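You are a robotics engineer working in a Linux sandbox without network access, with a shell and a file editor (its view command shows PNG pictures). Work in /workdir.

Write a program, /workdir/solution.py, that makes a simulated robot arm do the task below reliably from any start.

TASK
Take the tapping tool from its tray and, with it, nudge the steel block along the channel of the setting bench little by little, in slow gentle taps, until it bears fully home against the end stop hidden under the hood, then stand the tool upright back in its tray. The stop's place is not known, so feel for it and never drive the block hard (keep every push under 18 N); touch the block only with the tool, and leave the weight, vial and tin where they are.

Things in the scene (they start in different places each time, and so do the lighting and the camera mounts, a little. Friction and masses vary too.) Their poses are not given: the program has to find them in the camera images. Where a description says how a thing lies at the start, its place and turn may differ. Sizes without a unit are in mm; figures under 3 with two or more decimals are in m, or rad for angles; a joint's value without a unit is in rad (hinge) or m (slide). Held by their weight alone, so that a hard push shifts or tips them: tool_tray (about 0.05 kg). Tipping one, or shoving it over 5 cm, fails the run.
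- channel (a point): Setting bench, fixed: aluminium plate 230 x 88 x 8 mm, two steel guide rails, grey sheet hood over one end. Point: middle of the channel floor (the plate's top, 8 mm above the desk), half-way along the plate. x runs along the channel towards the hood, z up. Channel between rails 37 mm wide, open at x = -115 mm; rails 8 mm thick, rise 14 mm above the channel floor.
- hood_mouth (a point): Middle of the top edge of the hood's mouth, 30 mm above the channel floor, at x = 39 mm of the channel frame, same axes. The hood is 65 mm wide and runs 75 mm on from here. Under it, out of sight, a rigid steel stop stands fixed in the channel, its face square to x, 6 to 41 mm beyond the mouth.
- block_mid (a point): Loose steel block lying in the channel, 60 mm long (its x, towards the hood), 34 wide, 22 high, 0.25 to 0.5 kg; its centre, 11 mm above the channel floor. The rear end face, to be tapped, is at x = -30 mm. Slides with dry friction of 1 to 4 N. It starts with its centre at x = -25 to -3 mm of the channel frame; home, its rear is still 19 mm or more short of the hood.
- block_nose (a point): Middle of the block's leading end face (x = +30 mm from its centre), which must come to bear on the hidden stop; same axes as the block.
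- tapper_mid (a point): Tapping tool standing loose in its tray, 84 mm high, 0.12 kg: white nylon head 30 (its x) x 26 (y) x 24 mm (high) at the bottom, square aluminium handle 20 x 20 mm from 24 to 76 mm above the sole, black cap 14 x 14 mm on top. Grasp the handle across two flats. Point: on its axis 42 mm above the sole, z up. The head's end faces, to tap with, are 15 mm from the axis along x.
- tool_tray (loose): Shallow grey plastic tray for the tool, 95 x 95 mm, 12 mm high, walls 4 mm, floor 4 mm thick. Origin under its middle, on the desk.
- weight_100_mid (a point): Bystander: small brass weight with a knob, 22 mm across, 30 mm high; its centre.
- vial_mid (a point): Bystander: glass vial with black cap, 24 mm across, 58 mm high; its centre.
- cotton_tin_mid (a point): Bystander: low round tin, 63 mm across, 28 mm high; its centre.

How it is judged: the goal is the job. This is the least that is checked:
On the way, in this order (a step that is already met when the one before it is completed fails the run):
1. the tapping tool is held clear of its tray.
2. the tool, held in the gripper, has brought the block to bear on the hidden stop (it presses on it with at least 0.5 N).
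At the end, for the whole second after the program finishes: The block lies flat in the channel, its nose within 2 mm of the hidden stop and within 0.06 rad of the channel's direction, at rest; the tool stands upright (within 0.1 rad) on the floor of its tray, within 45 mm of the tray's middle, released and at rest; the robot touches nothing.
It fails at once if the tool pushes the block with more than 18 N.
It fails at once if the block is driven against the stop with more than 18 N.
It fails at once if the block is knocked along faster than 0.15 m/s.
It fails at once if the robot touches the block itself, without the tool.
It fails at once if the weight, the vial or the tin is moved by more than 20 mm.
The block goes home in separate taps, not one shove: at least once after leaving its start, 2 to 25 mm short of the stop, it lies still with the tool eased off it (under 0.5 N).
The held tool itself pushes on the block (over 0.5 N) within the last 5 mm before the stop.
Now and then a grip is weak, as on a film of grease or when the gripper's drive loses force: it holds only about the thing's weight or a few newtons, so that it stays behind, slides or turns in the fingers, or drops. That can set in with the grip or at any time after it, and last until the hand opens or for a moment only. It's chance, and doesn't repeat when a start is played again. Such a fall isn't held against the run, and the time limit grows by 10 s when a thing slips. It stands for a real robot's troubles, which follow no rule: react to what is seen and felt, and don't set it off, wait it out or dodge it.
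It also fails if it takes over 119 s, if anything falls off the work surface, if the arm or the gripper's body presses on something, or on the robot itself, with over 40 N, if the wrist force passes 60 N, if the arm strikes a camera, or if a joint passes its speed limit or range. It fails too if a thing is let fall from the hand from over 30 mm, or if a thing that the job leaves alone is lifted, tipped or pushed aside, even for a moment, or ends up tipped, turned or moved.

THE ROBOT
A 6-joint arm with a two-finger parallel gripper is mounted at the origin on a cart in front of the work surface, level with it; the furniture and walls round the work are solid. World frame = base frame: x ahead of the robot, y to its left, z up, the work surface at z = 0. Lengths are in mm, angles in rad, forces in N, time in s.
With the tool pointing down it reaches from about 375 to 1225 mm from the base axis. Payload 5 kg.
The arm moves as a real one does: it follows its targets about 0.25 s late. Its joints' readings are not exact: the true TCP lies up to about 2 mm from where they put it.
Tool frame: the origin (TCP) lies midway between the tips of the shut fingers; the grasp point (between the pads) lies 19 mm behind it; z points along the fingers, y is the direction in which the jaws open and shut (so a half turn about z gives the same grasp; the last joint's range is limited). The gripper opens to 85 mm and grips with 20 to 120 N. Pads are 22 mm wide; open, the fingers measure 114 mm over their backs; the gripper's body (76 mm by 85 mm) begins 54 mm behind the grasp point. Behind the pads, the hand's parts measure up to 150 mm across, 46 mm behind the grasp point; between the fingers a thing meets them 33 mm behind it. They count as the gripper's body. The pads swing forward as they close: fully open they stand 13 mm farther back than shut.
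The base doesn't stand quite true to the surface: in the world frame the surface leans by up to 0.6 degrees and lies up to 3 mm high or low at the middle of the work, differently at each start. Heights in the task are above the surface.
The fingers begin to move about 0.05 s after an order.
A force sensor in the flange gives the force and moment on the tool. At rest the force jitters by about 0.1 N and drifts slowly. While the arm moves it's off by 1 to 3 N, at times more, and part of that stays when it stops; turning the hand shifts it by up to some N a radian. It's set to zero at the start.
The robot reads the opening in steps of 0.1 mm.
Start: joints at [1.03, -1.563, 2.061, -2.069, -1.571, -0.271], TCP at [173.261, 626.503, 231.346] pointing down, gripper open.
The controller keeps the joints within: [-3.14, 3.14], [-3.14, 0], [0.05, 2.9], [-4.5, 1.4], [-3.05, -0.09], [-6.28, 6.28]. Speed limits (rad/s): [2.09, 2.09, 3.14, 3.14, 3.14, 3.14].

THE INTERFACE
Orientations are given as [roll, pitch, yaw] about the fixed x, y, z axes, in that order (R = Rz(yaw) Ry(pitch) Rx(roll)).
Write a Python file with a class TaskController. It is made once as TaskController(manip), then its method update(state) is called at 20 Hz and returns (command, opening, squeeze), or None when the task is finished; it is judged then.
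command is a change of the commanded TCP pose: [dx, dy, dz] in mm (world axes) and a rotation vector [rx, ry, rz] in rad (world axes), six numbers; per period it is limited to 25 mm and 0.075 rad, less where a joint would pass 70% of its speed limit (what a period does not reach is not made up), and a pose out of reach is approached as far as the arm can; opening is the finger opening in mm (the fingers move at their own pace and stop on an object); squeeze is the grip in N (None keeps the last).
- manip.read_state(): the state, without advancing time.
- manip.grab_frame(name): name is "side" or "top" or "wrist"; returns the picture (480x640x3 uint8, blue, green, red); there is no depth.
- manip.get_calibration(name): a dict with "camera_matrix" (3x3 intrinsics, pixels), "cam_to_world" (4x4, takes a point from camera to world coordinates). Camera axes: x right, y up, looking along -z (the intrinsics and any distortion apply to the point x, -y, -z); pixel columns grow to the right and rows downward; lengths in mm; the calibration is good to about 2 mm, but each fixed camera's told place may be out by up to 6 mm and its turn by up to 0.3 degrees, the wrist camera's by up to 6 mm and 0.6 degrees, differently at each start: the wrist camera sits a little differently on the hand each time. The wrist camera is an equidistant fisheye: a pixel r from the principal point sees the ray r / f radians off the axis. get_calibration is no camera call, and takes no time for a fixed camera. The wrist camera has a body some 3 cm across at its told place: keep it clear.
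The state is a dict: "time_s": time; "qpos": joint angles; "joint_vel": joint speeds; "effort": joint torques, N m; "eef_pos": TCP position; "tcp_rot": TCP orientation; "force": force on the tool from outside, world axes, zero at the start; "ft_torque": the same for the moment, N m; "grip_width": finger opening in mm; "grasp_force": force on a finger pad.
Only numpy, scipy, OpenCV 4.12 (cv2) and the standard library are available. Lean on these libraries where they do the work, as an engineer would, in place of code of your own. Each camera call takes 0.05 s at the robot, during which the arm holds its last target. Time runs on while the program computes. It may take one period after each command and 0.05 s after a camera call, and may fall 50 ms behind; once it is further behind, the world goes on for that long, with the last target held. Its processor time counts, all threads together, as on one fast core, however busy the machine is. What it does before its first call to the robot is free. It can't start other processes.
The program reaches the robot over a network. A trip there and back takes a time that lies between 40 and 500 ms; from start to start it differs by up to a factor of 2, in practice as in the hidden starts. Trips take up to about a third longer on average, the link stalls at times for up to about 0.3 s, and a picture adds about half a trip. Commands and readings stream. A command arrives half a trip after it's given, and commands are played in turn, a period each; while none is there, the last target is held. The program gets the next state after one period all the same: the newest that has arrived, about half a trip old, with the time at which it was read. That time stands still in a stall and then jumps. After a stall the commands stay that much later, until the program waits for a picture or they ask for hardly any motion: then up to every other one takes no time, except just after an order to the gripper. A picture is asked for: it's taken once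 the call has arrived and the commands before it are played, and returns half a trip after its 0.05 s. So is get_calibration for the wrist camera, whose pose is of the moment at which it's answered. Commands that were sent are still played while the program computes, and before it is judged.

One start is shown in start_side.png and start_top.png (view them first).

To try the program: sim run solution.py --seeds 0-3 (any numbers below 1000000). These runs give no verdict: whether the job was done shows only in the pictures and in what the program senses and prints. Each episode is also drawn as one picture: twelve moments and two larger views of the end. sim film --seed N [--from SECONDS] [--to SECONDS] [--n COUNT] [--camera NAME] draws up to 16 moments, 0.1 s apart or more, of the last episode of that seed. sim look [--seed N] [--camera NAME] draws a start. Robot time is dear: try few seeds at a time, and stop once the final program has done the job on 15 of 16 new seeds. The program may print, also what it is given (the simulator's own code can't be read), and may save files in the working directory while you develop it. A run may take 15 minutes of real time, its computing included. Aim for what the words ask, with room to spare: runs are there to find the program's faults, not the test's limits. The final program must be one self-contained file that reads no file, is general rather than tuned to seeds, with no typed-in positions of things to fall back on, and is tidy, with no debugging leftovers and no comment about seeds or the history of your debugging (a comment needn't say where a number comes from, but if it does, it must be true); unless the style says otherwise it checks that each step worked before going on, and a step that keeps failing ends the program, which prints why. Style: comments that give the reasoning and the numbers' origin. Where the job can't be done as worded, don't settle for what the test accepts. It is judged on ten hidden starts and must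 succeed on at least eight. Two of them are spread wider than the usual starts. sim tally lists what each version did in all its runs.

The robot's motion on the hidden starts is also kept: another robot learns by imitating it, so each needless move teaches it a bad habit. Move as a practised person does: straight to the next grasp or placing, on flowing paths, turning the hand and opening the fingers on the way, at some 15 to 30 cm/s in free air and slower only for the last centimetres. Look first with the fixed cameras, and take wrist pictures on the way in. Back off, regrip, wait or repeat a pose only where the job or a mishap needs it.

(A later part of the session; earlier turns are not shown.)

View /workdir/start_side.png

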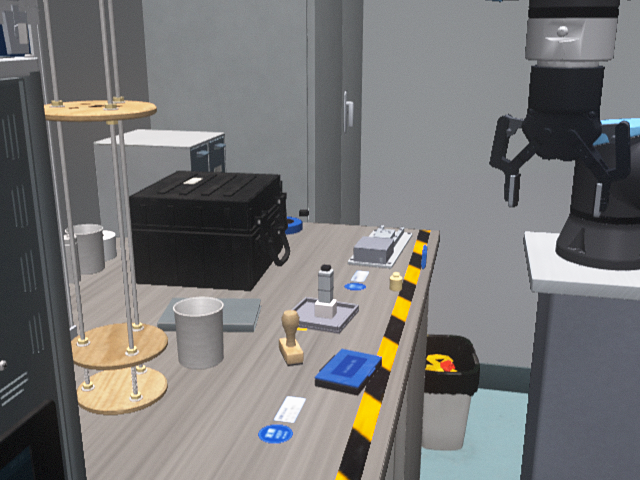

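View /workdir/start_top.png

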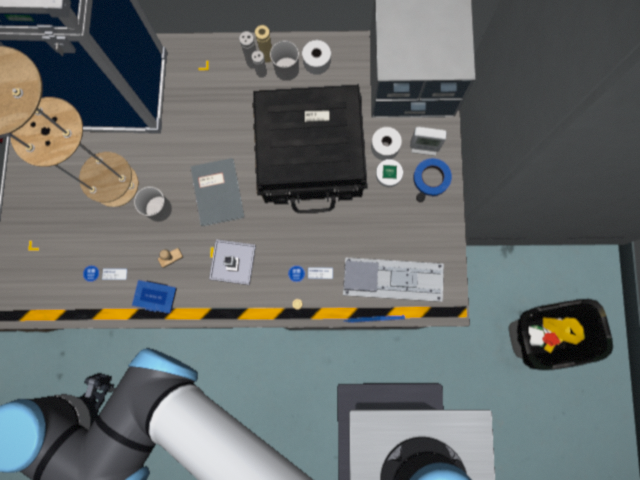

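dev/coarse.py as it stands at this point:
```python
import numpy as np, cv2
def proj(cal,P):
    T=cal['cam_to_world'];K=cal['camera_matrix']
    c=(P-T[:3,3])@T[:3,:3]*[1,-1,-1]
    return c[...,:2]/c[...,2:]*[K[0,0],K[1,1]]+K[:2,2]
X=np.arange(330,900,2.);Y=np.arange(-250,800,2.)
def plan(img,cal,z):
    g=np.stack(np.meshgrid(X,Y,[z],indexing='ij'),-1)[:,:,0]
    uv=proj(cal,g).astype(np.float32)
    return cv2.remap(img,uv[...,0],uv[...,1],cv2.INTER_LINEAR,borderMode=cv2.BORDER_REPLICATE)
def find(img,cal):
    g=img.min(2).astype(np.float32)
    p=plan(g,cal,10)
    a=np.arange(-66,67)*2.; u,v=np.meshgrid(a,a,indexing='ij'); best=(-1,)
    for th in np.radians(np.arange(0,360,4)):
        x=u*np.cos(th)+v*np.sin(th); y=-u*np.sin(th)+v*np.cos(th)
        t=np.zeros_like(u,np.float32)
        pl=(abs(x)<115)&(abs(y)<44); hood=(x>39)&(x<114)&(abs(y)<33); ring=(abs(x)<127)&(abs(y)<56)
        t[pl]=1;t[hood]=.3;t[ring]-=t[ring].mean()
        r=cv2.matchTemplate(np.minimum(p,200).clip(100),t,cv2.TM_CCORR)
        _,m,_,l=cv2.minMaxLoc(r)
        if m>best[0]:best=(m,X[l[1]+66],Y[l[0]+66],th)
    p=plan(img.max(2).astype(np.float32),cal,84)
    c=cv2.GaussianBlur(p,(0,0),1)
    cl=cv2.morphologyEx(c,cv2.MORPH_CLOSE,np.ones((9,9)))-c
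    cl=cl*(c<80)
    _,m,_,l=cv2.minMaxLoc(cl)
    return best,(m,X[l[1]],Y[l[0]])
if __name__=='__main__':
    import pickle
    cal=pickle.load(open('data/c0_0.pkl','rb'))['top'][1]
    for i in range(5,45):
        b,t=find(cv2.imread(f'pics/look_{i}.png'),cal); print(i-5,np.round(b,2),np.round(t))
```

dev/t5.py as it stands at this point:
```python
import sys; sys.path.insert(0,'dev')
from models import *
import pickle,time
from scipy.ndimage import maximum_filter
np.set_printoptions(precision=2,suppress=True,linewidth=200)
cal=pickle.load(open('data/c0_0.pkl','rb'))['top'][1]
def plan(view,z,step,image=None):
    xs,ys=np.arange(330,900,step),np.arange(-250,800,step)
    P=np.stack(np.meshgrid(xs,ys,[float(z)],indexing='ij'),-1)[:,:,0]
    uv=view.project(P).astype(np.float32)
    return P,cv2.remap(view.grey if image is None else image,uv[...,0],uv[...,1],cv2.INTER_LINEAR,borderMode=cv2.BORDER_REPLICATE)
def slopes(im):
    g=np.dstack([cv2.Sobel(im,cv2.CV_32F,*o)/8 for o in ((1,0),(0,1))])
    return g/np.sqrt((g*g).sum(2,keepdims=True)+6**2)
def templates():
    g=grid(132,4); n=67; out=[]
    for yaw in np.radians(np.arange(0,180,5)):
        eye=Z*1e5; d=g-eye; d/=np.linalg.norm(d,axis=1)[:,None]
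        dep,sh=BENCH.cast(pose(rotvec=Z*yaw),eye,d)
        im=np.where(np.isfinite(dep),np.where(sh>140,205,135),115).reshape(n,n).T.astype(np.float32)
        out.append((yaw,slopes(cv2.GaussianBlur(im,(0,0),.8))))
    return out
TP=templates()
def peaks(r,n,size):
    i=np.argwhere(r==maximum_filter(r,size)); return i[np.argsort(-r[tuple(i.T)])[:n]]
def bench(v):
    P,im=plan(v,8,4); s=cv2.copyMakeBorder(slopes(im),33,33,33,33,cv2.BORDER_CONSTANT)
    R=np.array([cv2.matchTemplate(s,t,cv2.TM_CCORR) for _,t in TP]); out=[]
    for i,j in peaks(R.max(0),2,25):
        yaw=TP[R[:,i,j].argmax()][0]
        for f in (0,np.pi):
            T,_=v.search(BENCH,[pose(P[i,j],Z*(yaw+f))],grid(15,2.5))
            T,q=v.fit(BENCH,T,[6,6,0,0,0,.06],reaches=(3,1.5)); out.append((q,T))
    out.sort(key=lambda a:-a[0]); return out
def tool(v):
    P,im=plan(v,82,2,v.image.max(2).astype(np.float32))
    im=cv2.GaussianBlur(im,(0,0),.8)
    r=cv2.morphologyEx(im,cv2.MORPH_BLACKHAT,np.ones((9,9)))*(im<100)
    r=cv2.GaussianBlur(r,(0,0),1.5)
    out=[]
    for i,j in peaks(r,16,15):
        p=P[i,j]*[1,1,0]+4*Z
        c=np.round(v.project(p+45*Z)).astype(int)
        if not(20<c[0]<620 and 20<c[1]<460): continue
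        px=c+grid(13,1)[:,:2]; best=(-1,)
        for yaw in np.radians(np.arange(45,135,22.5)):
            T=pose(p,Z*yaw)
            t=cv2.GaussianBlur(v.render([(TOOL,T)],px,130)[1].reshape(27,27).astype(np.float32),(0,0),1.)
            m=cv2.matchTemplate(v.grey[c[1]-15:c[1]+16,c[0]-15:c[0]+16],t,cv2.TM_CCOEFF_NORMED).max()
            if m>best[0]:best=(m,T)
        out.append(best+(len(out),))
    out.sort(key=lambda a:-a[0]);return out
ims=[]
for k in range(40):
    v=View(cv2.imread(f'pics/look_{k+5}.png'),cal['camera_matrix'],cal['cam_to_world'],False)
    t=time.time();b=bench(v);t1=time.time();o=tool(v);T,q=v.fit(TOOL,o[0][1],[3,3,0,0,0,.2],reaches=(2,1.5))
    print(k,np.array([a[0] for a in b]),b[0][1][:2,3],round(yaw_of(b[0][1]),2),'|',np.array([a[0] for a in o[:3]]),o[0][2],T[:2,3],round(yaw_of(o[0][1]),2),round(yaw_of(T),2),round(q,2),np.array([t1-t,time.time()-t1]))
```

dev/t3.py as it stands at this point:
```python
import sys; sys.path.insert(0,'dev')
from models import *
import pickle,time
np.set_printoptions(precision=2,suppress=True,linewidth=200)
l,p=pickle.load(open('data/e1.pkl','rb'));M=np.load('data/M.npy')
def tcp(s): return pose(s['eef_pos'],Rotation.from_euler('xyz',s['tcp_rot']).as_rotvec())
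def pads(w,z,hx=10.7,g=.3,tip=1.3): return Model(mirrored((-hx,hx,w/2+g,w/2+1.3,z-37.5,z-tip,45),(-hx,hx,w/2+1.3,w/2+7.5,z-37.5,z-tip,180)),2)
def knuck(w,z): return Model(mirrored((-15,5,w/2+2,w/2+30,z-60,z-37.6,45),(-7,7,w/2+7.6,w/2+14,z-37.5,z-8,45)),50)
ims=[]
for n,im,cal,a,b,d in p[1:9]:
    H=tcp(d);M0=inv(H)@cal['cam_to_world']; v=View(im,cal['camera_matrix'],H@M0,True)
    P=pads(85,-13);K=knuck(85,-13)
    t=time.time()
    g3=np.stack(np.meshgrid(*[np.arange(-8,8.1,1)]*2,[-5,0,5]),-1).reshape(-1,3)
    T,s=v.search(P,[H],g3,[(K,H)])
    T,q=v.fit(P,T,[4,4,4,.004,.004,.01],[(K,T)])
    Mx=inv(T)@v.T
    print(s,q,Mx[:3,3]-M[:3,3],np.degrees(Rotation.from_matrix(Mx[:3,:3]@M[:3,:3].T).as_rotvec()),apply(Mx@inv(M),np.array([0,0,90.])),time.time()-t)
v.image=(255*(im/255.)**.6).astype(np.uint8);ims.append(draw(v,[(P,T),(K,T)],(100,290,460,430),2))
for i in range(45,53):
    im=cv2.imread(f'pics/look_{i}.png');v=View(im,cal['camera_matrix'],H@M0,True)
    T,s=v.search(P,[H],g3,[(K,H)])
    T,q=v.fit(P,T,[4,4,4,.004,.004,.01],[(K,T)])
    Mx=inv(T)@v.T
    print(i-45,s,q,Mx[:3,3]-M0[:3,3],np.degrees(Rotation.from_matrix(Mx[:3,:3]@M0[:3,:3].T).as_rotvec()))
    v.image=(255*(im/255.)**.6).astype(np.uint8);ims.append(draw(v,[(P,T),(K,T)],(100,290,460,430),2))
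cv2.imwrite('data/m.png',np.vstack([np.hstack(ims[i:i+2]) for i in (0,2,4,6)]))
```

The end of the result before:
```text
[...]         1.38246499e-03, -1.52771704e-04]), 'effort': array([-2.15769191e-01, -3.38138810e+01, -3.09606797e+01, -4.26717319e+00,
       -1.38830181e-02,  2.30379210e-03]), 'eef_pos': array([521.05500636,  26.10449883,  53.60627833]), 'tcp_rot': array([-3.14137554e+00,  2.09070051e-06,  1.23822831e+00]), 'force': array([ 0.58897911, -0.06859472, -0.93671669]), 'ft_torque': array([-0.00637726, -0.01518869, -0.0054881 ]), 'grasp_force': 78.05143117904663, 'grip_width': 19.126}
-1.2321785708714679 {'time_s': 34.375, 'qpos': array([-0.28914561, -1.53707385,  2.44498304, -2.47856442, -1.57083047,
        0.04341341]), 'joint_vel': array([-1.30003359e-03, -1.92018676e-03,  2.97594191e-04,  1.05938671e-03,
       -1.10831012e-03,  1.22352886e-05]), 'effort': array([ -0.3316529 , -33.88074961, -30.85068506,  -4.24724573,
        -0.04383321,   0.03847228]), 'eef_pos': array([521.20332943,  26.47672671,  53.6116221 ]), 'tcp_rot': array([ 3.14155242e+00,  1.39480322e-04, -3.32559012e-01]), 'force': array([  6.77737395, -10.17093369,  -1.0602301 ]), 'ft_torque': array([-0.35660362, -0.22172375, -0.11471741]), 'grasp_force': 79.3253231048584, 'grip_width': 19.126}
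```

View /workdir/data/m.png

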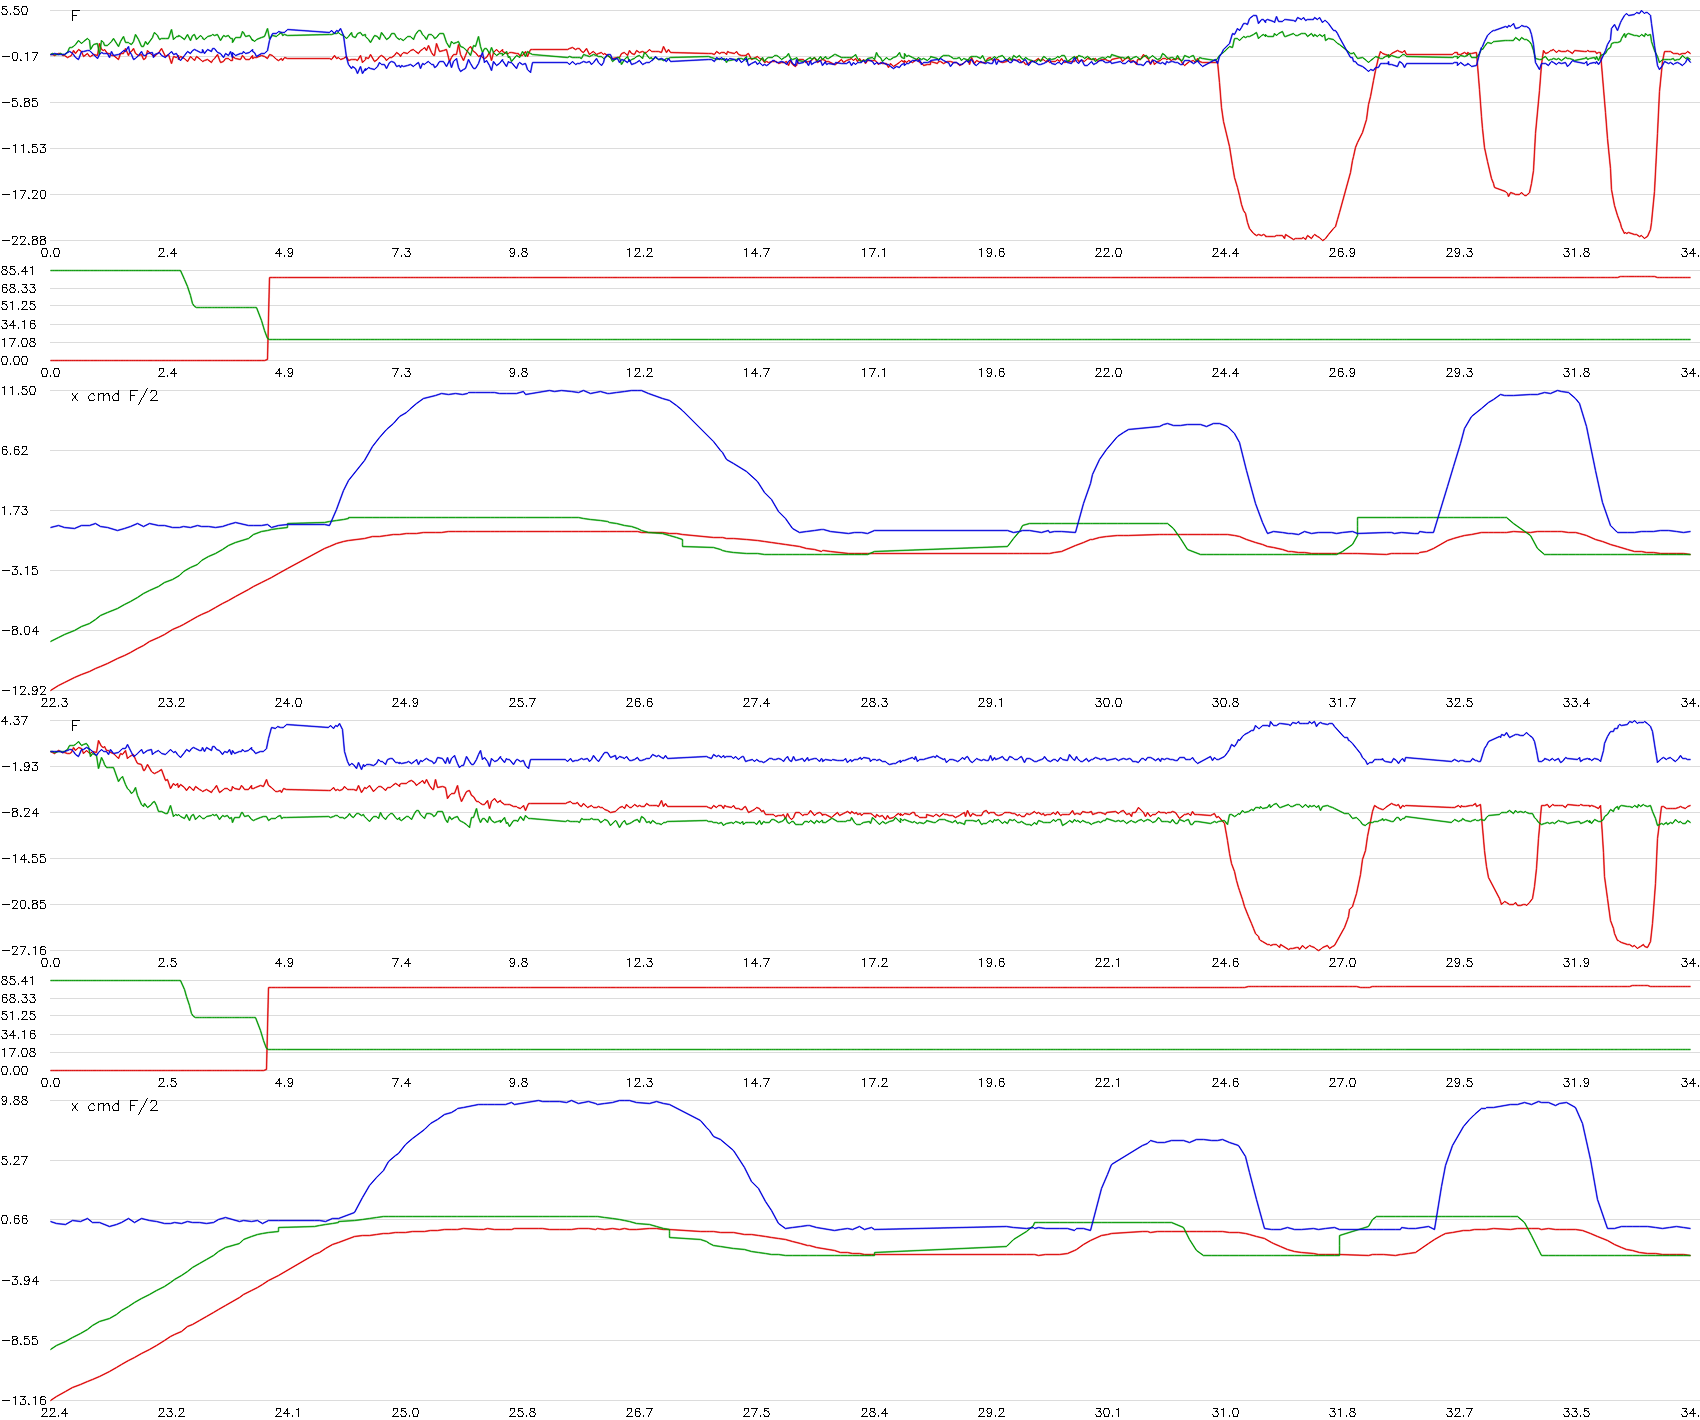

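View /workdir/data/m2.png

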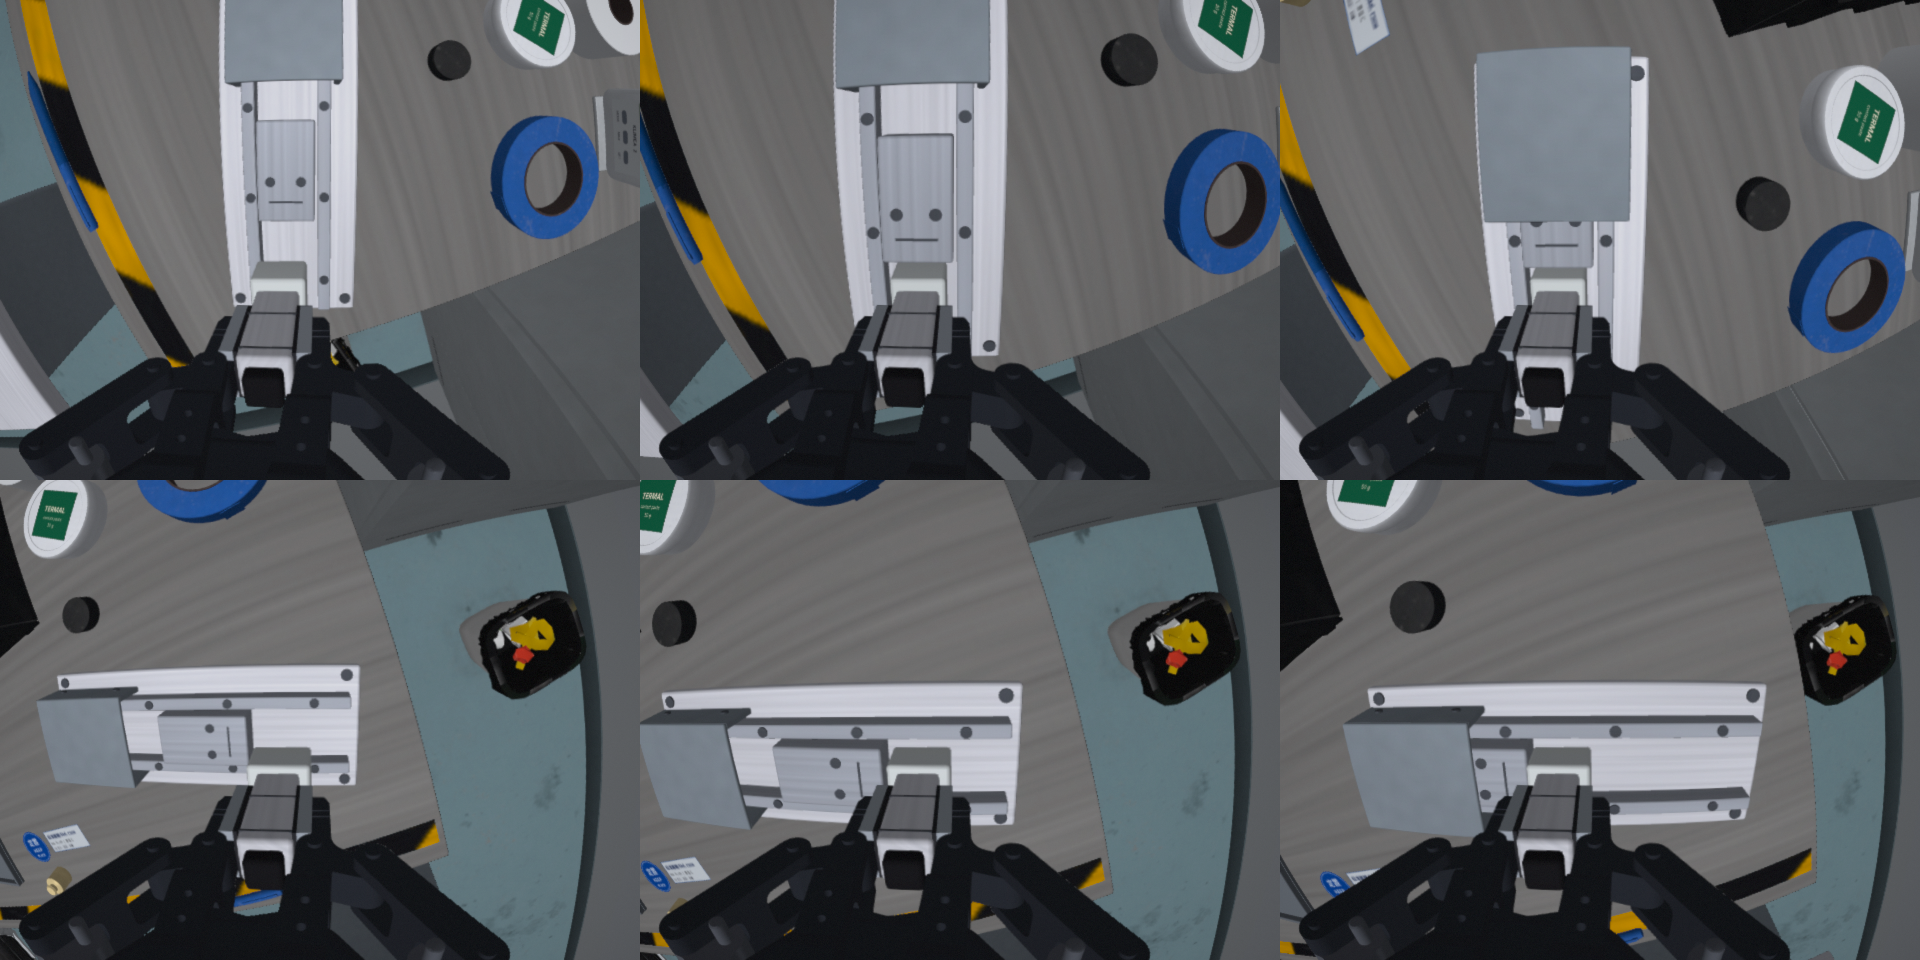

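```bash
cd /workdir; cat > solution.py <<'E'
"""Tap the steel block home against its hidden stop, then return the tool to its tray.

Seeing: each thing is a handful of boxes whose edges are fitted to the pictures; colours
change from start to start, shapes do not. The top camera finds things roughly, the wrist
camera places them to about a millimetre and watches how the tool sits in the fingers.
Feeling: readings arrive too late to stop a push by force alone, so near the stop the
command never leads the last place known to be free by more than is harmless.

Lengths are in mm, poses are 4x4 matrices. The tool's frame has its origin in the sole.
"""
from collections import deque

import cv2
import numpy as np
from scipy.ndimage import map_coordinates, maximum_filter
from scipy.optimize import least_squares
from scipy.spatial.transform import Rotation

cv2.setNumThreads(1)  # all threads count against the clock
inv, norm = np.linalg.inv, np.linalg.norm
X, Y, Z = np.eye(3)
PERIOD = 0.05

# Gripping
OPEN = 48.0          # 14 mm of room on each side of the 20 mm handle
SQUEEZE = 80.0       # held a 23 N push on the head without the tool turning
TIP_HEIGHT = 39.0    # fingertips above the sole: pads on the handle, cap 7 mm clear of the palm
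HANDLE_WIDTH = (17.0, 23.0)  # outside this the fingers hold the 14 mm cap, the head or nothing

# Moving
FAST, NEAR = 320.0, 130.0  # peak speeds, mm/s, in free air and on the way down to things
TURN_RATE = 1.1            # peak rad/s; the interface allows 1.5
LOOK_HEIGHT = 85.0         # above the grasp: fingertips 40 mm over the cap
CARRY_HEIGHT = 68.0        # sole above the desk; the tallest thing on the way is the 58 mm vial
PAUSE_HEIGHT = 38.0        # sole above the channel or tray floor for a look; the block is 22 high

# Tapping
SOLE_HEIGHT = 6.0    # above the channel floor: the head meets the block's face over 16 mm
REACH = 45.0         # tool axis to block centre in contact: 15 + 30
NEAREST_STOP = 45.0  # mouth at 39, stop at least 6 beyond it
FARTHEST_STOP = 80.0
SIGHT_MARGIN = 3.0   # allowance for what the wrist camera gets wrong
STRIDE = 4.5         # advance per tap
TAP_SPEED = 10.0     # mm/s, far below the 150 mm/s at which the block counts as knocked
EASE = 1.5           # drawn back after a tap; 4 N of friction winds the arm up by under 0.4 mm
LEAD = 1.0           # against the stop the force rose by about 11.5 N per mm commanded
GRIP_STIFFNESS = 28.0  # N/mm, the measured share of that give which the joints do not show
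HOME_FORCE = 6.5     # well above the block's 4 N of friction at most


class Slipped(Exception):
    """The tool is not sitting in the fingers as it should."""


class Failed(Exception):
    """The job cannot be carried on."""


# ---------------------------------------------------------------------------- geometry

def pose(position=(0, 0, 0), rotvec=(0, 0, 0)):
    T = np.eye(4)
    T[:3, :3] = Rotation.from_rotvec(rotvec).as_matrix()
    T[:3, 3] = position
    return T


def apply(T, points):
    return points @ T[:3, :3].T + T[:3, 3]


def turn_between(A, B):
    """The rotation vector, in world axes, that turns A into B."""
    return Rotation.from_matrix(B[:3, :3] @ A[:3, :3].T).as_rotvec()


def yaw_of(T):
    return np.arctan2(T[1, 0], T[0, 0])


def at_height(T, z):
    return pose(Z * (z - T[2, 3])) @ T


def tcp_pose(state):
    return pose(state["eef_pos"], Rotation.from_euler("xyz", state["tcp_rot"]).as_rotvec())


def grid(*axes):
    return np.stack(np.meshgrid(*axes, indexing="ij"), -1).reshape(-1, len(axes)).astype(float)


def span(reach, step):
    return np.arange(-reach, reach + step / 2, step)


def flat_grid(reach, step):
    return grid(span(reach, step), span(reach, step), [0])


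def peaks(image, count, apart):
    where = np.argwhere(image == maximum_filter(image, apart))
    return where[np.argsort(-image[tuple(where.T)])[:count]]


# ---------------------------------------------------------------------------- models

class Model:
    """Boxes (x0, x1, y0, y1, z0, z1, grey tone), with points sampled along their edges."""

    def __init__(self, boxes, spacing):
        boxes = np.array(boxes, float)
        self.lo, self.hi, self.tone = boxes[:, 0:6:2], boxes[:, 1:6:2], boxes[:, 6]
        points, tangents = [], []
        for lo, hi in zip(self.lo, self.hi):
            size = hi - lo
            for axis in np.flatnonzero(size >= 2):
                # A flat mark has only its top edges.
                ticks = [[b] if b - a < 0.5 else [a, b] for a, b in zip(lo, hi)]
                n = max(1, int(size[axis] / spacing))
                ticks[axis] = lo[axis] + size[axis] * (np.arange(n) + 0.5) / n
                points.append(grid(*ticks))
                tangents.append(np.tile(np.eye(3)[axis], (len(points[-1]), 1)))
        self.points, self.tangents = np.vstack(points), np.vstack(tangents)

    def cast(self, T, eye, rays):
        """Distance and brightness where each ray first meets the model posed at T."""
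        origin, d = apply(inv(T), eye), rays @ T[:3, :3] + 1e-12
        a = (self.lo - origin).T[:, None, :] / d.T[:, :, None]
        b = (self.hi - origin).T[:, None, :] / d.T[:, :, None]
        near = np.minimum(a, b)
        enter = near.max(0)
        enter[(enter > np.maximum(a, b).min(0)) | (enter < 0)] = np.inf
        k, box = np.arange(len(d)), enter.argmin(1)
        axis = near[:, k, box].argmax(0)
        upward = -np.sign(d[k, axis]) * T[2, axis]
        # The light comes from above: upright faces look about half as bright as level ones.
        return enter[k, box], self.tone[box] * (0.55 + 0.45 * upward.clip(0))


def mirrored(*boxes):
    return [box for x0, x1, y0, y1, *rest in boxes
            for box in ((x0, x1, y0, y1, *rest), (x0, x1, -y1, -y0, *rest))]


def mark(x, y, z, length, width):
    """A dark screw head or engraving; sampled mid-edge, a square stands in for a disc."""
    return x - length / 2, x + length / 2, y - width / 2, y + width / 2, z, z + 0.1, 60


# Sizes are the task's. Tones, marks and finger parts were measured in wrist pictures;
# tones serve only to tell which side of an edge is the brighter.
DESK_TONE = 115.0
BENCH = Model([(-115, 115, -44, 44, -8, 0, 205), (39, 114, -32.5, 32.5, 28.5, 30, 125),
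               *mirrored((-115, 113, 18.5, 26.5, 0, 14, 160), (39, 114, 31, 32.5, 0, 28.5, 125),
                         *[mark(x, 22.5, 14, 6, 6) for x in (-86, -31, 24)],
                         *[mark(x, 37.5, 0, 7, 7) for x in (-107, 107)])], 6)
BLOCK = Model([(-30, 30, -17, 17, 0, 22, 165), mark(-18.7, 0, 22, 1.2, 20),
               *mirrored(mark(-6.5, 9, 22, 6, 6))], 3.5)
TOOL = Model([(-15, 15, -13, 13, 0, 24, 230), (-10, 10, -10, 10, 24, 76, 205),
              (-7, 7, -7, 7, 76, 84, 25)], 3)
CAP = Z * 80
# In the TCP frame: the fully open pads with the links round them, and the hand on the handle.
OPEN_PADS = Model(mirrored((-10.9, 10.9, 42.6, 44, -52.1, -14.9, 45),
                           (-10.9, 10.9, 44, 49.1, -52.1, -14.9, 180)), 2)
OPEN_LINKS = Model(mirrored((-20, 5, 41, 75, -75, -52.2, 45), (-7, 7, 49.2, 56, -52, -22, 45)), 99)
SHUT_HAND = Model(mirrored((-10.9, 10.9, 10.1, 11.2, -39.5, -2.5, 45),
                           (-10.9, 10.9, 11.2, 16.3, -39.5, -2.5, 180),
                           (-7, 7, 16.3, 23, -40, -9, 45), (-15, 13, 9, 70, -110, -40, 45)), 99)
GOOD_GRIP = pose(Z * TIP_HEIGHT, X * np.pi)  # the tool in the TCP frame, jaws across the head's y
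HALF_TURN = pose(rotvec=Z * np.pi)


# ---------------------------------------------------------------------------- seeing

class View:
    """One picture with the camera that took it. A scene is a list of (model, pose)."""

    def __init__(self, image, matrix, camera, fisheye):
        self.image, self.camera, self.fisheye = image, camera, fisheye
        self.focal, self.centre = np.diag(matrix)[:2], matrix[:2, 2]
        self.grey = cv2.GaussianBlur(image.astype(np.float32).mean(2), (0, 0), 0.7)
        self.eye = camera[:3, 3]

    def project(self, points):
        c = (points - self.eye) @ self.camera[:3, :3] * [1, -1, -1]
        r = np.hypot(c[..., :1], c[..., 1:2]) + 1e-9
        scale = np.arctan2(r, c[..., 2:]) / r if self.fisheye else 1 / c[..., 2:]
        return c[..., :2] * scale * self.focal + self.centre

    def rays(self, pixels):
        m = (pixels - self.centre) / self.focal
        r = norm(m, axis=1) + 1e-9
        d = np.c_[m, r / np.tan(r) if self.fisheye else np.ones_like(r)] * [1, -1, -1]
        return d / norm(d, axis=1, keepdims=True) @ self.camera[:3, :3].T

    def sample(self, pixels):
        return map_coordinates(self.grey, [pixels[..., 1], pixels[..., 0]], order=1, mode="nearest")

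    def plan(self, image, xs, ys, z):
        """The image redrawn as a map of the plane at height z, and the points of that map."""
        points = grid(xs, ys, [z]).reshape(len(xs), len(ys), 3)
        pixels = self.project(points).astype(np.float32)
        return points, cv2.remap(image, pixels, None, cv2.INTER_LINEAR, borderMode=cv2.BORDER_REPLICATE)

    def render(self, scene, pixels):
        rays = self.rays(pixels)
        depth, shade = np.full(len(rays), np.inf), np.full(len(rays), DESK_TONE)
        for model, T in scene:
            d, s = model.cast(T, self.eye, rays)
            shade, depth = np.where(d < depth, s, shade), np.minimum(d, depth)
        return depth, shade

    def edges(self, model, T, others):
        """The model's edge points that should show, with image normals towards the brighter side."""
        scene = [(model, T), *others]
        world = apply(T, model.points)
        pixels = self.project(world)
        along = self.project(apply(T, model.points + model.tangents)) - pixels
        normals = along[:, ::-1] * [1, -1] / (norm(along, axis=1, keepdims=True) + 1e-9)
        seen = (pixels > 4).all(1) & (pixels < np.array(self.grey.shape[::-1]) - 5).all(1)
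        seen &= self.render(scene, pixels)[0] > norm(world - self.eye, axis=1) - 0.7
        points, pixels, normals = model.points[seen], pixels[seen], normals[seen]
        step = self.render(scene, pixels + 0.7 * normals)[1] - self.render(scene, pixels - 0.7 * normals)[1]
        clear = abs(step) > 35
        return points[clear], (normals * np.sign(step)[:, None])[clear]

    def agreement(self, pixels, normals):
        """From 1, every edge is there, to about 0 for chance."""
        return np.tanh((self.sample(pixels + normals) - self.sample(pixels - normals)) / 25).mean(-1)

    def nearest_edges(self, pixels, normals, reach):
        """Where the picture brightens most along each normal, and whether it does at all."""
        s = span(reach + 1, 0.5)
        grey = self.sample(pixels[:, None] + s[:, None] * normals[:, None])
        rise, s = grey[:, 2:] - grey[:, :-2], s[1:-1]
        before, here, after = rise[:, :-2], rise[:, 1:-1], rise[:, 2:]
        crest = (here >= before) & (here >= after) & (here > 4)
        i = (crest * here / (1 + (s[1:-1] / reach) ** 2)).argmax(1)
        k = np.arange(len(pixels))
        a, b, c = before[k, i], here[k, i], after[k, i]
        offset = s[i + 1] + 0.25 * (a - c) / np.minimum(a - 2 * b + c, -1e-6)  # parabola's top
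        return pixels + offset[:, None] * normals, crest[k, i]

    def search(self, model, guesses, shifts, others=()):
        """The best of the guessed poses under the world shifts, as (pose, agreement)."""
        best = guesses[0], -1.0
        for T in guesses:
            points, normals = self.edges(model, T, others)
            if len(points) >= 8:
                k = max(1, len(points) // 70)
                score = self.agreement(self.project(apply(T, points[::k]) + shifts[:, None]), normals[::k])
                if score.max() > best[1]:
                    best = pose(shifts[score.argmax()]) @ T, score.max()
        return best

    def fit(self, model, start, doubt, others=(), reaches=(4, 2.5, 1.5)):
        """Refine a pose, as (pose, agreement).

        doubt says how far off it may be along and about the model's own axes; 0 holds an axis.
        """
        doubt = np.array(doubt, float)
        free = doubt > 0

        def moved(x):
            change = np.zeros(6)
            change[free] = x * doubt[free]
            return start @ pose(change[:3], change[3:])

        def residuals(x, points, hits, normals, reach):
            e = ((self.project(apply(moved(x), points)) - hits) * normals).sum(1) / (reach / 3)
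            return np.r_[np.sign(e) * np.sqrt(np.log1p(e * e)), 0.5 * x]  # Cauchy loss, and the prior

        x = np.zeros(free.sum())
        for reach in reaches:
            points, normals = self.edges(model, moved(x), others)
            if len(points) < 8:
                return start, 0.0
            hits, found = self.nearest_edges(self.project(apply(moved(x), points)), normals, reach)
            x = least_squares(residuals, x, method="lm", max_nfev=8 * (len(x) + 1), xtol=1e-3, ftol=1e-3,
                              args=(points[found], hits[found], normals[found], reach)).x
        return moved(x), self.agreement(self.project(apply(moved(x), points)), normals)


def best_of(results):
    return max(results, key=lambda result: result[1])


def slopes(image):
    """Brightness gradients, capped so that a faint edge counts nearly as much as a strong one."""
    g = np.dstack([cv2.Sobel(image, cv2.CV_32F, *order) / 8 for order in ((1, 0), (0, 1))])
    return g / np.sqrt((g * g).sum(2, keepdims=True) + 36)


def plate_template(yaw):
    """The bright plate's outline from above, at 4 mm to the pixel."""
    local = apply(pose(rotvec=-Z * yaw), flat_grid(132, 4))
    plate = (abs(local[:, :2]) < [115, 44]).all(1).reshape(67, 67)
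    return slopes(cv2.GaussianBlur(plate.astype(np.float32) * 90, (0, 0), 0.8))


PLATE_YAWS = np.radians(np.arange(0, 180, 6))
PLATE_TEMPLATES = [plate_template(yaw) for yaw in PLATE_YAWS]


def desk_axes(step):
    """The ground ahead of the robot that the arm can reach and the top camera can see."""
    return np.arange(330, 900, step), np.arange(-250, 800, step)


def find_bench(view):
    points, plan = view.plan(view.grey, *desk_axes(4), 8)
    padded = cv2.copyMakeBorder(slopes(plan), 33, 33, 33, 33, cv2.BORDER_CONSTANT)
    scores = np.array([cv2.matchTemplate(padded, t, cv2.TM_CCORR) for t in PLATE_TEMPLATES])
    results = []
    for i, j in peaks(scores.max(0), 3, 25):
        for end in (0, np.pi):  # the outline alone does not tell which end has the hood
            guess = pose(points[i, j], Z * (PLATE_YAWS[scores[:, i, j].argmax()] + end))
            T, _ = view.search(BENCH, [guess], flat_grid(15, 2.5))
            results.append(view.fit(BENCH, T, [6, 6, 0, 0, 0, 0.06], reaches=(3, 1.5)))
    return best_of(results)


def find_standing_tool(view):
    """Try the tool under every cap-sized dark spot; tape rolls and the vial have those too."""
    points, plan = view.plan(view.grey, *desk_axes(2), 84)
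    ring = np.zeros((11, 11), np.float32)
    cv2.circle(ring, (5, 5), 5, 1, 1)
    spots = cv2.morphologyEx(plan, cv2.MORPH_BLACKHAT, np.ones((9, 9))) / (plan + 30)
    results = []
    for i, j in peaks(cv2.GaussianBlur(spots, (0, 0), 1.5), 20, 9):
        foot = points[i, j] - CAP
        guesses = [pose(foot, Z * yaw) for yaw in np.radians([56, 79, 101, 124])]
        results.append(view.search(TOOL, guesses, flat_grid(4.5, 1.5)))
    results.sort(key=lambda result: -result[1])
    return best_of(view.fit(TOOL, T, [3, 3, 0, 0, 0, 0.2], reaches=(2, 1.5)) for T, _ in results[:4])


def place_standing_tool(view, guess, reach):
    """The standing tool near a guess. The nearly square head is tried both ways round."""
    guesses = [guess @ pose(rotvec=Z * turn) for turn in span(0.6, 0.2)]
    T, _ = view.search(TOOL, guesses, flat_grid(reach, 1.5))
    # Its bevels make the tool's apparent size a poor guide to its height, so that is held.
    return best_of(view.fit(TOOL, T @ pose(rotvec=Z * turn), [4, 4, 0, 0, 0, 0.2])
                   for turn in (0, np.pi / 2))


# ---------------------------------------------------------------------------- the job

class TaskController:
    """The job is written as generators that yield one command per period."""

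    def __init__(self, manip):
        self.manip = manip
        self.steps = self.job()
        self.state = self.target = None
        self.opening = 85.0
        self.matrix = self.mount = None  # the wrist camera, in the TCP frame
        self.bench = self.block = None   # the channel's pose, and the block's x in it
        self.tool = self.rest = None     # the tool when let go, and its place in the tray
        self.grip = None                 # the tool in the TCP frame while it is held
        self.home = False

    def update(self, state):
        self.state = state
        try:
            return next(self.steps, None)
        except Failed as reason:
            self.say(f"giving up: {reason}")
            return None

    def say(self, text):
        print(f"{self.state['time_s']:5.1f} s  {text}")

    def job(self):
        self.target = tcp_pose(self.state)
        self.survey()
        yield from self.fetch()
        yield from self.enter_channel()
        yield from self.tap_home()
        yield from self.put_back()
        self.say("done: the block is home and the tool stands in its tray")

    # ------------------------------------------------------------------------ moving

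    def step_to(self, T):
        command = np.r_[T[:3, 3] - self.target[:3, 3], turn_between(self.target, T)]
        self.target = T
        yield command, self.opening, SQUEEZE

    def wait(self, seconds):
        for _ in range(round(seconds / PERIOD)):
            yield from self.step_to(self.target)

    def move(self, *legs, overlap=0.3):
        """Move through (pose, peak speed) legs; each starts before the last has ended, which
        rounds the corners."""
        start, previous, plan, begin, end = self.target, self.target, [], 0.0, 0.0
        for T, speed in legs:
            shift, turn = T[:3, 3] - previous[:3, 3], turn_between(previous, T)
            # A minimum-jerk move peaks at 1.875 times its mean speed. The root term keeps
            # short moves under about 1 m/s^2.
            time = max(1.875 * norm(shift) / speed, 1.875 * norm(turn) / TURN_RATE,
                       0.076 * np.sqrt(norm(shift)), 0.15)
            begin = max(begin, end - min(overlap, time / 2))
            plan.append((begin, time, shift, turn))
            previous, end = T, max(end, begin + time)
        for now in np.arange(PERIOD, end + PERIOD, PERIOD):
            T = start.copy()
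            for begin, time, shift, turn in plan:
                u = np.clip((now - begin) / time, 0, 1)
                u = u ** 3 * (10 - 15 * u + 6 * u * u)
                T[:3, 3] += u * shift
                T[:3, :3] = Rotation.from_rotvec(u * turn).as_matrix() @ T[:3, :3]
            yield from self.step_to(T)

    def holding(self, tool):
        """The hand's pose that brings the held tool to the given pose."""
        return tool @ inv(self.grip)

    # ------------------------------------------------------------------------ looking

    def survey(self):
        """Find the bench and the tool from above, and the wrist camera's true mount."""
        top = self.manip.get_calibration("top")
        for _ in range(3):
            view = View(self.manip.grab_frame("top"), top["camera_matrix"], top["cam_to_world"], False)
            (self.bench, bench_seen), (self.tool, tool_seen) = find_bench(view), find_standing_tool(view)
            if bench_seen > 0.3 and tool_seen > 0.25:
                break
        else:
            raise Failed("the top camera does not show both the bench and the tool")

        # The told mount may be 6 mm out, more than the head's room in the channel. The open
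        # pads are at known places on the hand, so seeing them corrects it.
        wrist = self.manip.get_calibration("wrist")
        self.matrix, hand = wrist["camera_matrix"], self.target
        view = View(self.manip.grab_frame("wrist"), self.matrix, wrist["cam_to_world"], True)
        T, _ = view.search(OPEN_PADS, [hand], grid(span(8, 1), span(8, 1), span(5, 5)), [(OPEN_LINKS, hand)])
        T, seen = view.fit(OPEN_PADS, T, [4, 4, 4, 0.001, 0.001, 0.001], [(OPEN_LINKS, T)])
        if seen < 0.35:
            raise Failed("the wrist camera does not show the finger pads")
        self.mount = inv(T) @ view.camera

    def look(self, settle=0.2):
        """A wrist picture and the hand's pose in it, once the lagging arm has all but stopped."""
        yield from self.wait(settle)
        image = self.manip.grab_frame("wrist")
        self.state = self.manip.read_state()  # it travelled with the picture, so is of that moment
        hand = tcp_pose(self.state)
        return View(image, self.matrix, hand @ self.mount, True), hand

    def bench_scene(self):
        return [(BENCH, self.bench)] + ([] if self.block is None else [(BLOCK, self.bench @ pose(X * self.block))])

    def see_grip(self, view, hand, grip):
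        """The tool in the TCP frame. Between flat pads it can only slide, or turn about y."""
        others = [(SHUT_HAND, hand), *self.bench_scene()]
        doubt = [3, 1, 3, 0.003, 0.06, 0.003]
        T, _ = view.search(TOOL, [hand @ grip], grid(span(4, 1), span(1, 1), span(6, 2)) @ hand[:3, :3].T, others)
        T, seen = view.fit(TOOL, T, doubt, others)
        self.say(f"grip {np.round((inv(hand) @ T)[:3, 3], 1)} {np.round(turn_between(GOOD_GRIP, inv(hand) @ T), 3)} {seen:.2f}")
        return inv(hand) @ T

    def see_bench(self, view, hand, first):
        """The channel's pose and the block's place along it."""
        near = [(SHUT_HAND, hand), (TOOL, hand @ self.grip)]
        bench = self.bench
        if first:  # the top camera's error: 6 mm, and 0.3 degrees over 1.4 m
            guesses = [bench @ pose(rotvec=Z * turn) for turn in span(0.03, 0.03)]
            bench, _ = view.search(BENCH, guesses, flat_grid(20, 2), near)
            bench, _ = view.fit(BENCH, bench, [5, 5, 5, 0.003, 0.003, 0.03], near, (6, 4))
        xs = span(30, 1) if self.block is None else span(10, 1)
        block = bench @ pose(X * (-14 if self.block is None else self.block))
        block, _ = view.search(BLOCK, [block], grid(xs, span(1, 1), [0]) @ bench[:3, :3].T, [(BENCH, bench), *near])
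        bench, bench_seen = view.fit(BENCH, bench, [3, 3, 3, 0.003, 0.003, 0.02], [(BLOCK, block), *near], (2.5, 1.5))
        block, block_seen = view.fit(BLOCK, block, [2, 1, 0, 0, 0, 0.02], [(BENCH, bench), *near], (2.5, 1.5))
        self.say(f"bench {np.round(bench[:3, 3], 1)} {np.round(Rotation.from_matrix(bench[:3,:3]).as_euler('xyz'), 3)} {bench_seen:.2f} block {np.round((inv(bench) @ block)[:2, 3],1)} {block_seen:.2f} sole {np.round((inv(bench)@hand@self.grip)[:3,3],1)}")
        return bench, (inv(bench) @ block)[0, 3]

    # ------------------------------------------------------------------------ the steps

    def facing_hood(self, tool):
        """The tool is alike both ways round: take its x to be the end nearer the hood's direction."""
        return tool if tool[:3, 0] @ self.bench[:3, 0] >= 0 else tool @ HALF_TURN

    def fetch(self):
        grasp = self.facing_hood(self.tool) @ inv(GOOD_GRIP)
        yield from self.move((pose(Z * LOOK_HEIGHT) @ grasp, FAST))
        view, _ = yield from self.look()
        tool, seen = place_standing_tool(view, self.tool, 21)
        self.say(f"tool {np.round(tool[:3, 3], 1)} {yaw_of(tool):.2f} {seen:.2f} top {np.round(self.tool[:3, 3], 1)} {yaw_of(self.tool):.2f}")
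        grasp = self.facing_hood(tool) @ inv(GOOD_GRIP)
        self.opening = OPEN
        yield from self.move((pose(Z * 65) @ grasp, NEAR), (grasp, NEAR), overlap=0.45)
        yield from self.wait(0.15)
        self.opening = 0.0
        view, hand = yield from self.look(0.35)
        self.grip = self.see_grip(view, hand, GOOD_GRIP)
        self.rest = pose((hand @ self.grip)[:3, 3], Z * yaw_of(hand))

    def carry_to(self, tool):
        """Straight up until the fingers would be clear of a tool that stayed behind, across,
        and down to the given pose."""
        here, there = self.target, self.holding(tool)
        z = self.holding(at_height(tool, CARRY_HEIGHT))[2, 3]
        yield from self.move((at_height(here, z), FAST), (at_height(there, z), FAST), (there, NEAR), overlap=0.35)

    def enter_channel(self):
        yield from self.carry_to(self.bench @ pose([-66, 0, PAUSE_HEIGHT]))
        view, hand = yield from self.look()
        self.bench, self.block = self.see_bench(view, hand, True)
        self.grip = self.see_grip(view, hand, self.grip)
        start = self.holding(self.bench @ pose([self.block - REACH - 4, 0, SOLE_HEIGHT]))
        yield from self.move((pose(Z * 24) @ start, NEAR), (start, NEAR / 2), overlap=0.25)

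    def tap_home(self):
        origin, along = self.target, self.bench[:3, 0]
        gap = self.block - REACH - (inv(self.bench) @ origin @ self.grip)[0, 3]
        # x is the hand's advance from here. Up to `free` the stop cannot be met.
        free = gap + max(NEAREST_STOP - 30 - self.block, 0) - SIGHT_MARGIN
        x, goal = 0.0, gap
        yield from self.wait(0.3)
        while True:
            goal += STRIDE
            zero, pushes = [], deque([0.0] * 3, 3)
            peak = 0
            while x < goal and np.mean(pushes) < HOME_FORCE:
                force = -self.state["force"] @ along
                if len(zero) < 4:
                    zero.append(force)
                pushes.append(force - np.mean(zero))
                head = (self.state["eef_pos"] - origin[:3, 3]) @ along - max(pushes[-1], 0) / GRIP_STIFFNESS
                free = max(free, head)
                x = min(x + TAP_SPEED * PERIOD, free + LEAD, goal)
                yield from self.step_to(pose(along * x) @ origin)
            self.home = np.mean(pushes) >= HOME_FORCE
            self.say(f"tap {x:.1f} free {free:.1f} push {np.mean(pushes):.1f}")
            if not self.home:
                yield from self.wait(0.1)
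            x -= EASE + LEAD * self.home
            yield from self.move((pose(along * x) @ origin, NEAR))
            view, hand = yield from self.look(0.25)
            _, self.block = self.see_bench(view, hand, False)
            self.see_grip(view, hand, self.grip)
            if self.home or self.block > 55 or self.state["grip_width"] < 17:
                return

    def put_back(self):
        yield from self.carry_to(pose(Z * PAUSE_HEIGHT) @ self.rest)
        view, hand = yield from self.look(0.1)
        self.grip = self.see_grip(view, hand, self.grip)
        yield from self.move((self.holding(pose(Z * 0.3) @ self.rest), NEAR / 2))
        yield from self.wait(0.3)
        self.opening = OPEN
        yield from self.wait(0.15)
        yield from self.move((pose(Z * 65) @ self.target, FAST))
        view, _ = yield from self.look()
        tool, seen = place_standing_tool(view, self.rest, 6)
        self.say(f"tool {np.round(tool[:3, 3] - self.rest[:3, 3], 1)} {seen:.2f}")
E
cat > dev/mk.py <<'E'
"""Builds dev/run.py: the solution plus a recorder (and optional extra code)."""
import sys
s=open('/workdir/solution.py').read()
s+='''

import pickle, os, time as _t
_Base=TaskController
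class _Tap:
    def __init__(s,m,rec): s.m=m; s.rec=rec
    def grab_frame(s,n):
        im=s.m.grab_frame(n); s.rec['pics'].append((n,im,s.m.read_state())); return im
    def get_calibration(s,n):
        c=s.m.get_calibration(n); s.rec['cal'][n]=c; return c
    def read_state(s): return s.m.read_state()
class TaskController(_Base):
    def __init__(s,m):
        s.rec=dict(pics=[],cal={},log=[],said=[]); super().__init__(_Tap(m,s.rec)); s.name='/workdir/data/r_%d.pkl'%int(_t.time()*1000%1e9+os.getpid()%7)
    def say(s,t): s.rec['said'].append((s.state['time_s'],t)); super().say(t)
    def update(s,st):
        try: c=super().update(st)
        except Exception:
            s.dump(); raise
        s.rec['log'].append((st,s.target,s.opening))
        if c is None: s.dump()
        else: c=s.tamper(st,c)
        return c
    def tamper(s,st,c): return c
    def dump(s):
        s.rec.update(mount=s.mount,bench=s.bench,rest=s.rest); pickle.dump(s.rec,open(s.name,'wb')); print(s.name)
'''
if len(sys.argv)>1: s+=open(sys.argv[1]).read()
open('/workdir/dev/run.py','w').write(s)
E
cat > dev/t7.py <<'E'
import sys; sys.path.insert(0,'.')
from solution import *
import pickle,time
np.set_printoptions(precision=2,suppress=True,linewidth=200)
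d=pickle.load(open('data/c0_0.pkl','rb'));cal=d['top'][1]
for k in range(40):
    v=View(cv2.imread(f'pics/look_{k+5}.png'),cal['camera_matrix'],cal['cam_to_world'],False)
    t=time.time();b,q=find_bench(v);t1=time.time();T,s=find_standing_tool(v)
    print(k,b[:2,3],round(yaw_of(b),2),round(q,2),'|',T[:2,3],round(yaw_of(T),2),round(s,2),np.array([t1-t,time.time()-t1]))
cal=d['wrist'][1];hand=tcp_pose(d['st']);M0=inv(hand)@cal['cam_to_world'];o=[]
for i in range(45,69):
    view=View(cv2.imread(f'pics/look_{i}.png'),cal['camera_matrix'],cal['cam_to_world'],True)
    T, _ = view.search(OPEN_PADS, [hand], grid(span(8, 1), span(8, 1), span(5, 5)), [(OPEN_LINKS, hand)])
    T, seen = view.fit(OPEN_PADS, T, [4, 4, 4, 0.001, 0.001, 0.001], [(OPEN_LINKS, T)])
    M=inv(T)@view.camera;print(i-45,M[:3,3]-M0[:3,3],np.degrees(turn_between(M0,M)),round(seen,2))
    if i==45:print(apply(M@inv(np.load('data/M.npy')),np.array([[0,0,0],[0,0,90.]])))
E
python3 dev/t7.py
```

```text
0 [524.64  30.02] 1.22 0.65 | [491.11 396.36] 1.6 0.75 [0.2  0.11]
1 [555.76 226.08] 1.9 0.58 | [515.25 427.14] 1.97 0.56 [0.18 0.1 ]
2 [489.49 178.76] 1.31 0.57 | [506.61 443.14] 1.8 0.73 [0.19 0.1 ]
3 [536.9   26.77] 1.64 0.48 | [471.66 408.04] 1.8 0.55 [0.18 0.1 ]
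4 [480.67 164.49] 1.3 0.59 | [473.92 415.76] 1.78 0.55 [0.18 0.11]
5 [477.48 196.69] 1.45 0.52 | [479.35 438.6 ] 1.68 0.48 [0.19 0.11]
6 [552.88 118.55] 1.46 0.55 | [487.1  329.07] 2.05 0.4 [0.18 0.1 ]
7 [482.72  63.38] 1.39 0.54 | [460.83 324.28] 1.88 0.43 [0.18 0.1 ]
8 [487.67 198.84] 1.8 0.57 | [457.42 454.4 ] 1.61 0.53 [0.19 0.11]
9 [525.51  34.54] 1.88 0.42 | [505.82 386.75] 1.85 0.5 [0.18 0.11]
10 [516.22  88.71] 1.34 0.54 | [413.74 454.29] 2.29 0.58 [0.2  0.11]
11 [493.14 181.17] 1.35 0.56 | [472.14 472.15] 1.44 0.55 [0.19 0.11]
12 [449.79  17.65] -1.82 0.45 | [441.1  340.24] 1.26 0.54 [0.2  0.11]
13 [497.07  30.71] 1.71 0.43 | [464.36 448.06] 1.66 0.63 [0.2  0.11]
14 [546.6  132.52] 1.85 0.55 | [411.46 353.3 ] 1.38 0.52 [0.2  0.11]
15 [478.09 105.74] 1.26 0.52 | [448.28 361.8 ] 1.44 0.39 [0.19 0.11]
16 [521.49 151.18] 1.46 0.51 | [510.25 386.1 ] 2.14 0.75 [0.2  0.11]
17 [551.17 123.18] 1.49 0.6 | [434.18 474.84] 0.97 0.54 [0.19 0.11]
18 [549.22  39.5 ] 1.28 0.61 | [460.76 401.34] 1.37 0.6 [0.2  0.11]
19 [501.54  56.91] 1.28 0.55 | [474.74 332.7 ] 1.56 0.61 [0.19 0.11]
20 [515.32 142.84] 1.25 0.52 | [524.69 397.24] 1.72 0.53 [0.2  0.12]
21 [464.94  93.07] 1.25 0.53 | [431.03 351.85] 1.49 0.46 [0.2  0.11]
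22 [530.25  74.14] 1.26 0.57 | [451.73 333.96] 1.9 0.38 [0.2  0.12]
23 [499.66 248.18] 1.27 0.55 | [481.44 477.94] 1.8 0.6 [0.2  0.12]
24 [549.81  20.54] 1.57 0.53 | [455.26 301.58] 1.61 0.29 [0.2  0.12]
25 [551.6  100.82] 1.45 0.54 | [448.15 461.46] 1.51 0.4 [0.2  0.12]
26 [444.77 152.85] 1.72 0.59 | [519.86 376.07] 1.83 0.57 [0.2  0.11]
27 [545.42  49.34] 1.52 0.48 | [523.55 384.43] 1.49 0.6 [0.2  0.11]
28 [508.59 119.48] 1.61 0.55 | [422.05 347.15] 1.22 0.5 [0.21 0.12]
29 [469.5  131.97] 1.4 0.55 | [455.81 410.06] 1.39 0.63 [0.21 0.11]
30 [457.78 161.47] 1.62 0.46 | [520.91 391.54] 2.1 0.48 [0.21 0.11]
31 [465.16  48.99] 1.54 0.39 | [843.25 622.88] 1.68 0.29 [0.2  0.11]
32 [483.17 220.9 ] 1.45 0.6 | [447.69 469.53] 1.45 0.52 [0.19 0.11]
33 [443.03  14.04] 1.4 0.46 | [420.31 358.07] 2.17 0.65 [0.2  0.11]
34 [528.15  47.96] 1.7 0.44 | [448.91 404.51] 1.73 0.54 [0.2  0.11]
35 [514.86 116.36] 1.88 0.5 | [528.02 302.56] 1.46 0.61 [0.2  0.11]
36 [530.96 154.51] 1.51 0.54 | [431.24 332.44] 1.39 0.48 [0.2  0.11]
37 [550.72  99.82] 1.74 0.47 | [433.33 373.47] 2.25 0.67 [0.21 0.12]
38 [453.18  92.96] 1.66 0.52 | [466.07 417.3 ] 1.95 0.54 [0.2  0.12]
39 [569.43  27.18] 1.45 0.55 | [439.4 482.6] 2.35 0.69 [0.2  0.11]
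0 [ 2.88 -3.07  0.91] [-0.32  0.05  0.07] 0.89
[[-1.14 -0.57  0.25]
 [-1.41 -0.6  90.25]]
1 [ 2.1   3.29 -0.13] [-0.15  0.05  0.09] 0.85
2 [ 4.21 -1.09 -1.7 ] [ 0.18  0.02 -0.14] 0.87
3 [-0.8  -1.13  1.37] [-0.18  0.08 -0.  ] 0.84
4 [-1.01 -0.73 -5.85] [-0.12  0.05  0.13] 0.82
5 [-4.29 -2.13 -4.08] [-0.01  0.05 -0.15] 0.83
6 [-0.36 -2.57  3.16] [-0.16  0.08  0.1 ] 0.83
7 [-0.15  1.42  0.06] [0.02 0.09 0.17] 0.82
8 [1.13 1.76 0.1 ] [ 0.19  0.04 -0.21] 0.84
9 [ 0.01 -2.81  0.52] [ 0.05 -0.05 -0.02] 0.83
10 [ 3.5   2.79 -3.78] [-0.22  0.03  0.05] 0.85
11 [ 4.57 -1.55 -3.09] [ 0.28  0.07 -0.04] 0.88
12 [-2.4  -0.57  2.51] [-0.16  0.02 -0.09] 0.79
13 [ 0.07 -3.15  1.56] [ 0.19 -0.06 -0.07] 0.85
14 [ 2.4  -2.32  0.18] [-0.15 -0.02 -0.03] 0.81
15 [-1.65  4.47  2.39] [-0.17  0.11 -0.02] 0.76
16 [2.67 0.6  2.1 ] [ 0.09  0.03 -0.09] 0.78
17 [-3.83  0.55  2.43] [ 0.17 -0.01 -0.26] 0.83
18 [ 2.95 -1.55  3.19] [ 0.04 -0.01 -0.18] 0.83
19 [ 1.41  2.22 -1.02] [-0.02 -0.05 -0.24] 0.84
20 [-0.75 -1.1   1.09] [-0.15  0.09  0.02] 0.81
21 [-2.   -0.3   0.09] [0.15 0.01 0.  ] 0.85
22 [ 2.4  -1.06 -2.89] [ 0.01 -0.03  0.13] 0.85
23 [ 0.66 -0.93  3.65] [ 0.14  0.08 -0.14] 0.87
```

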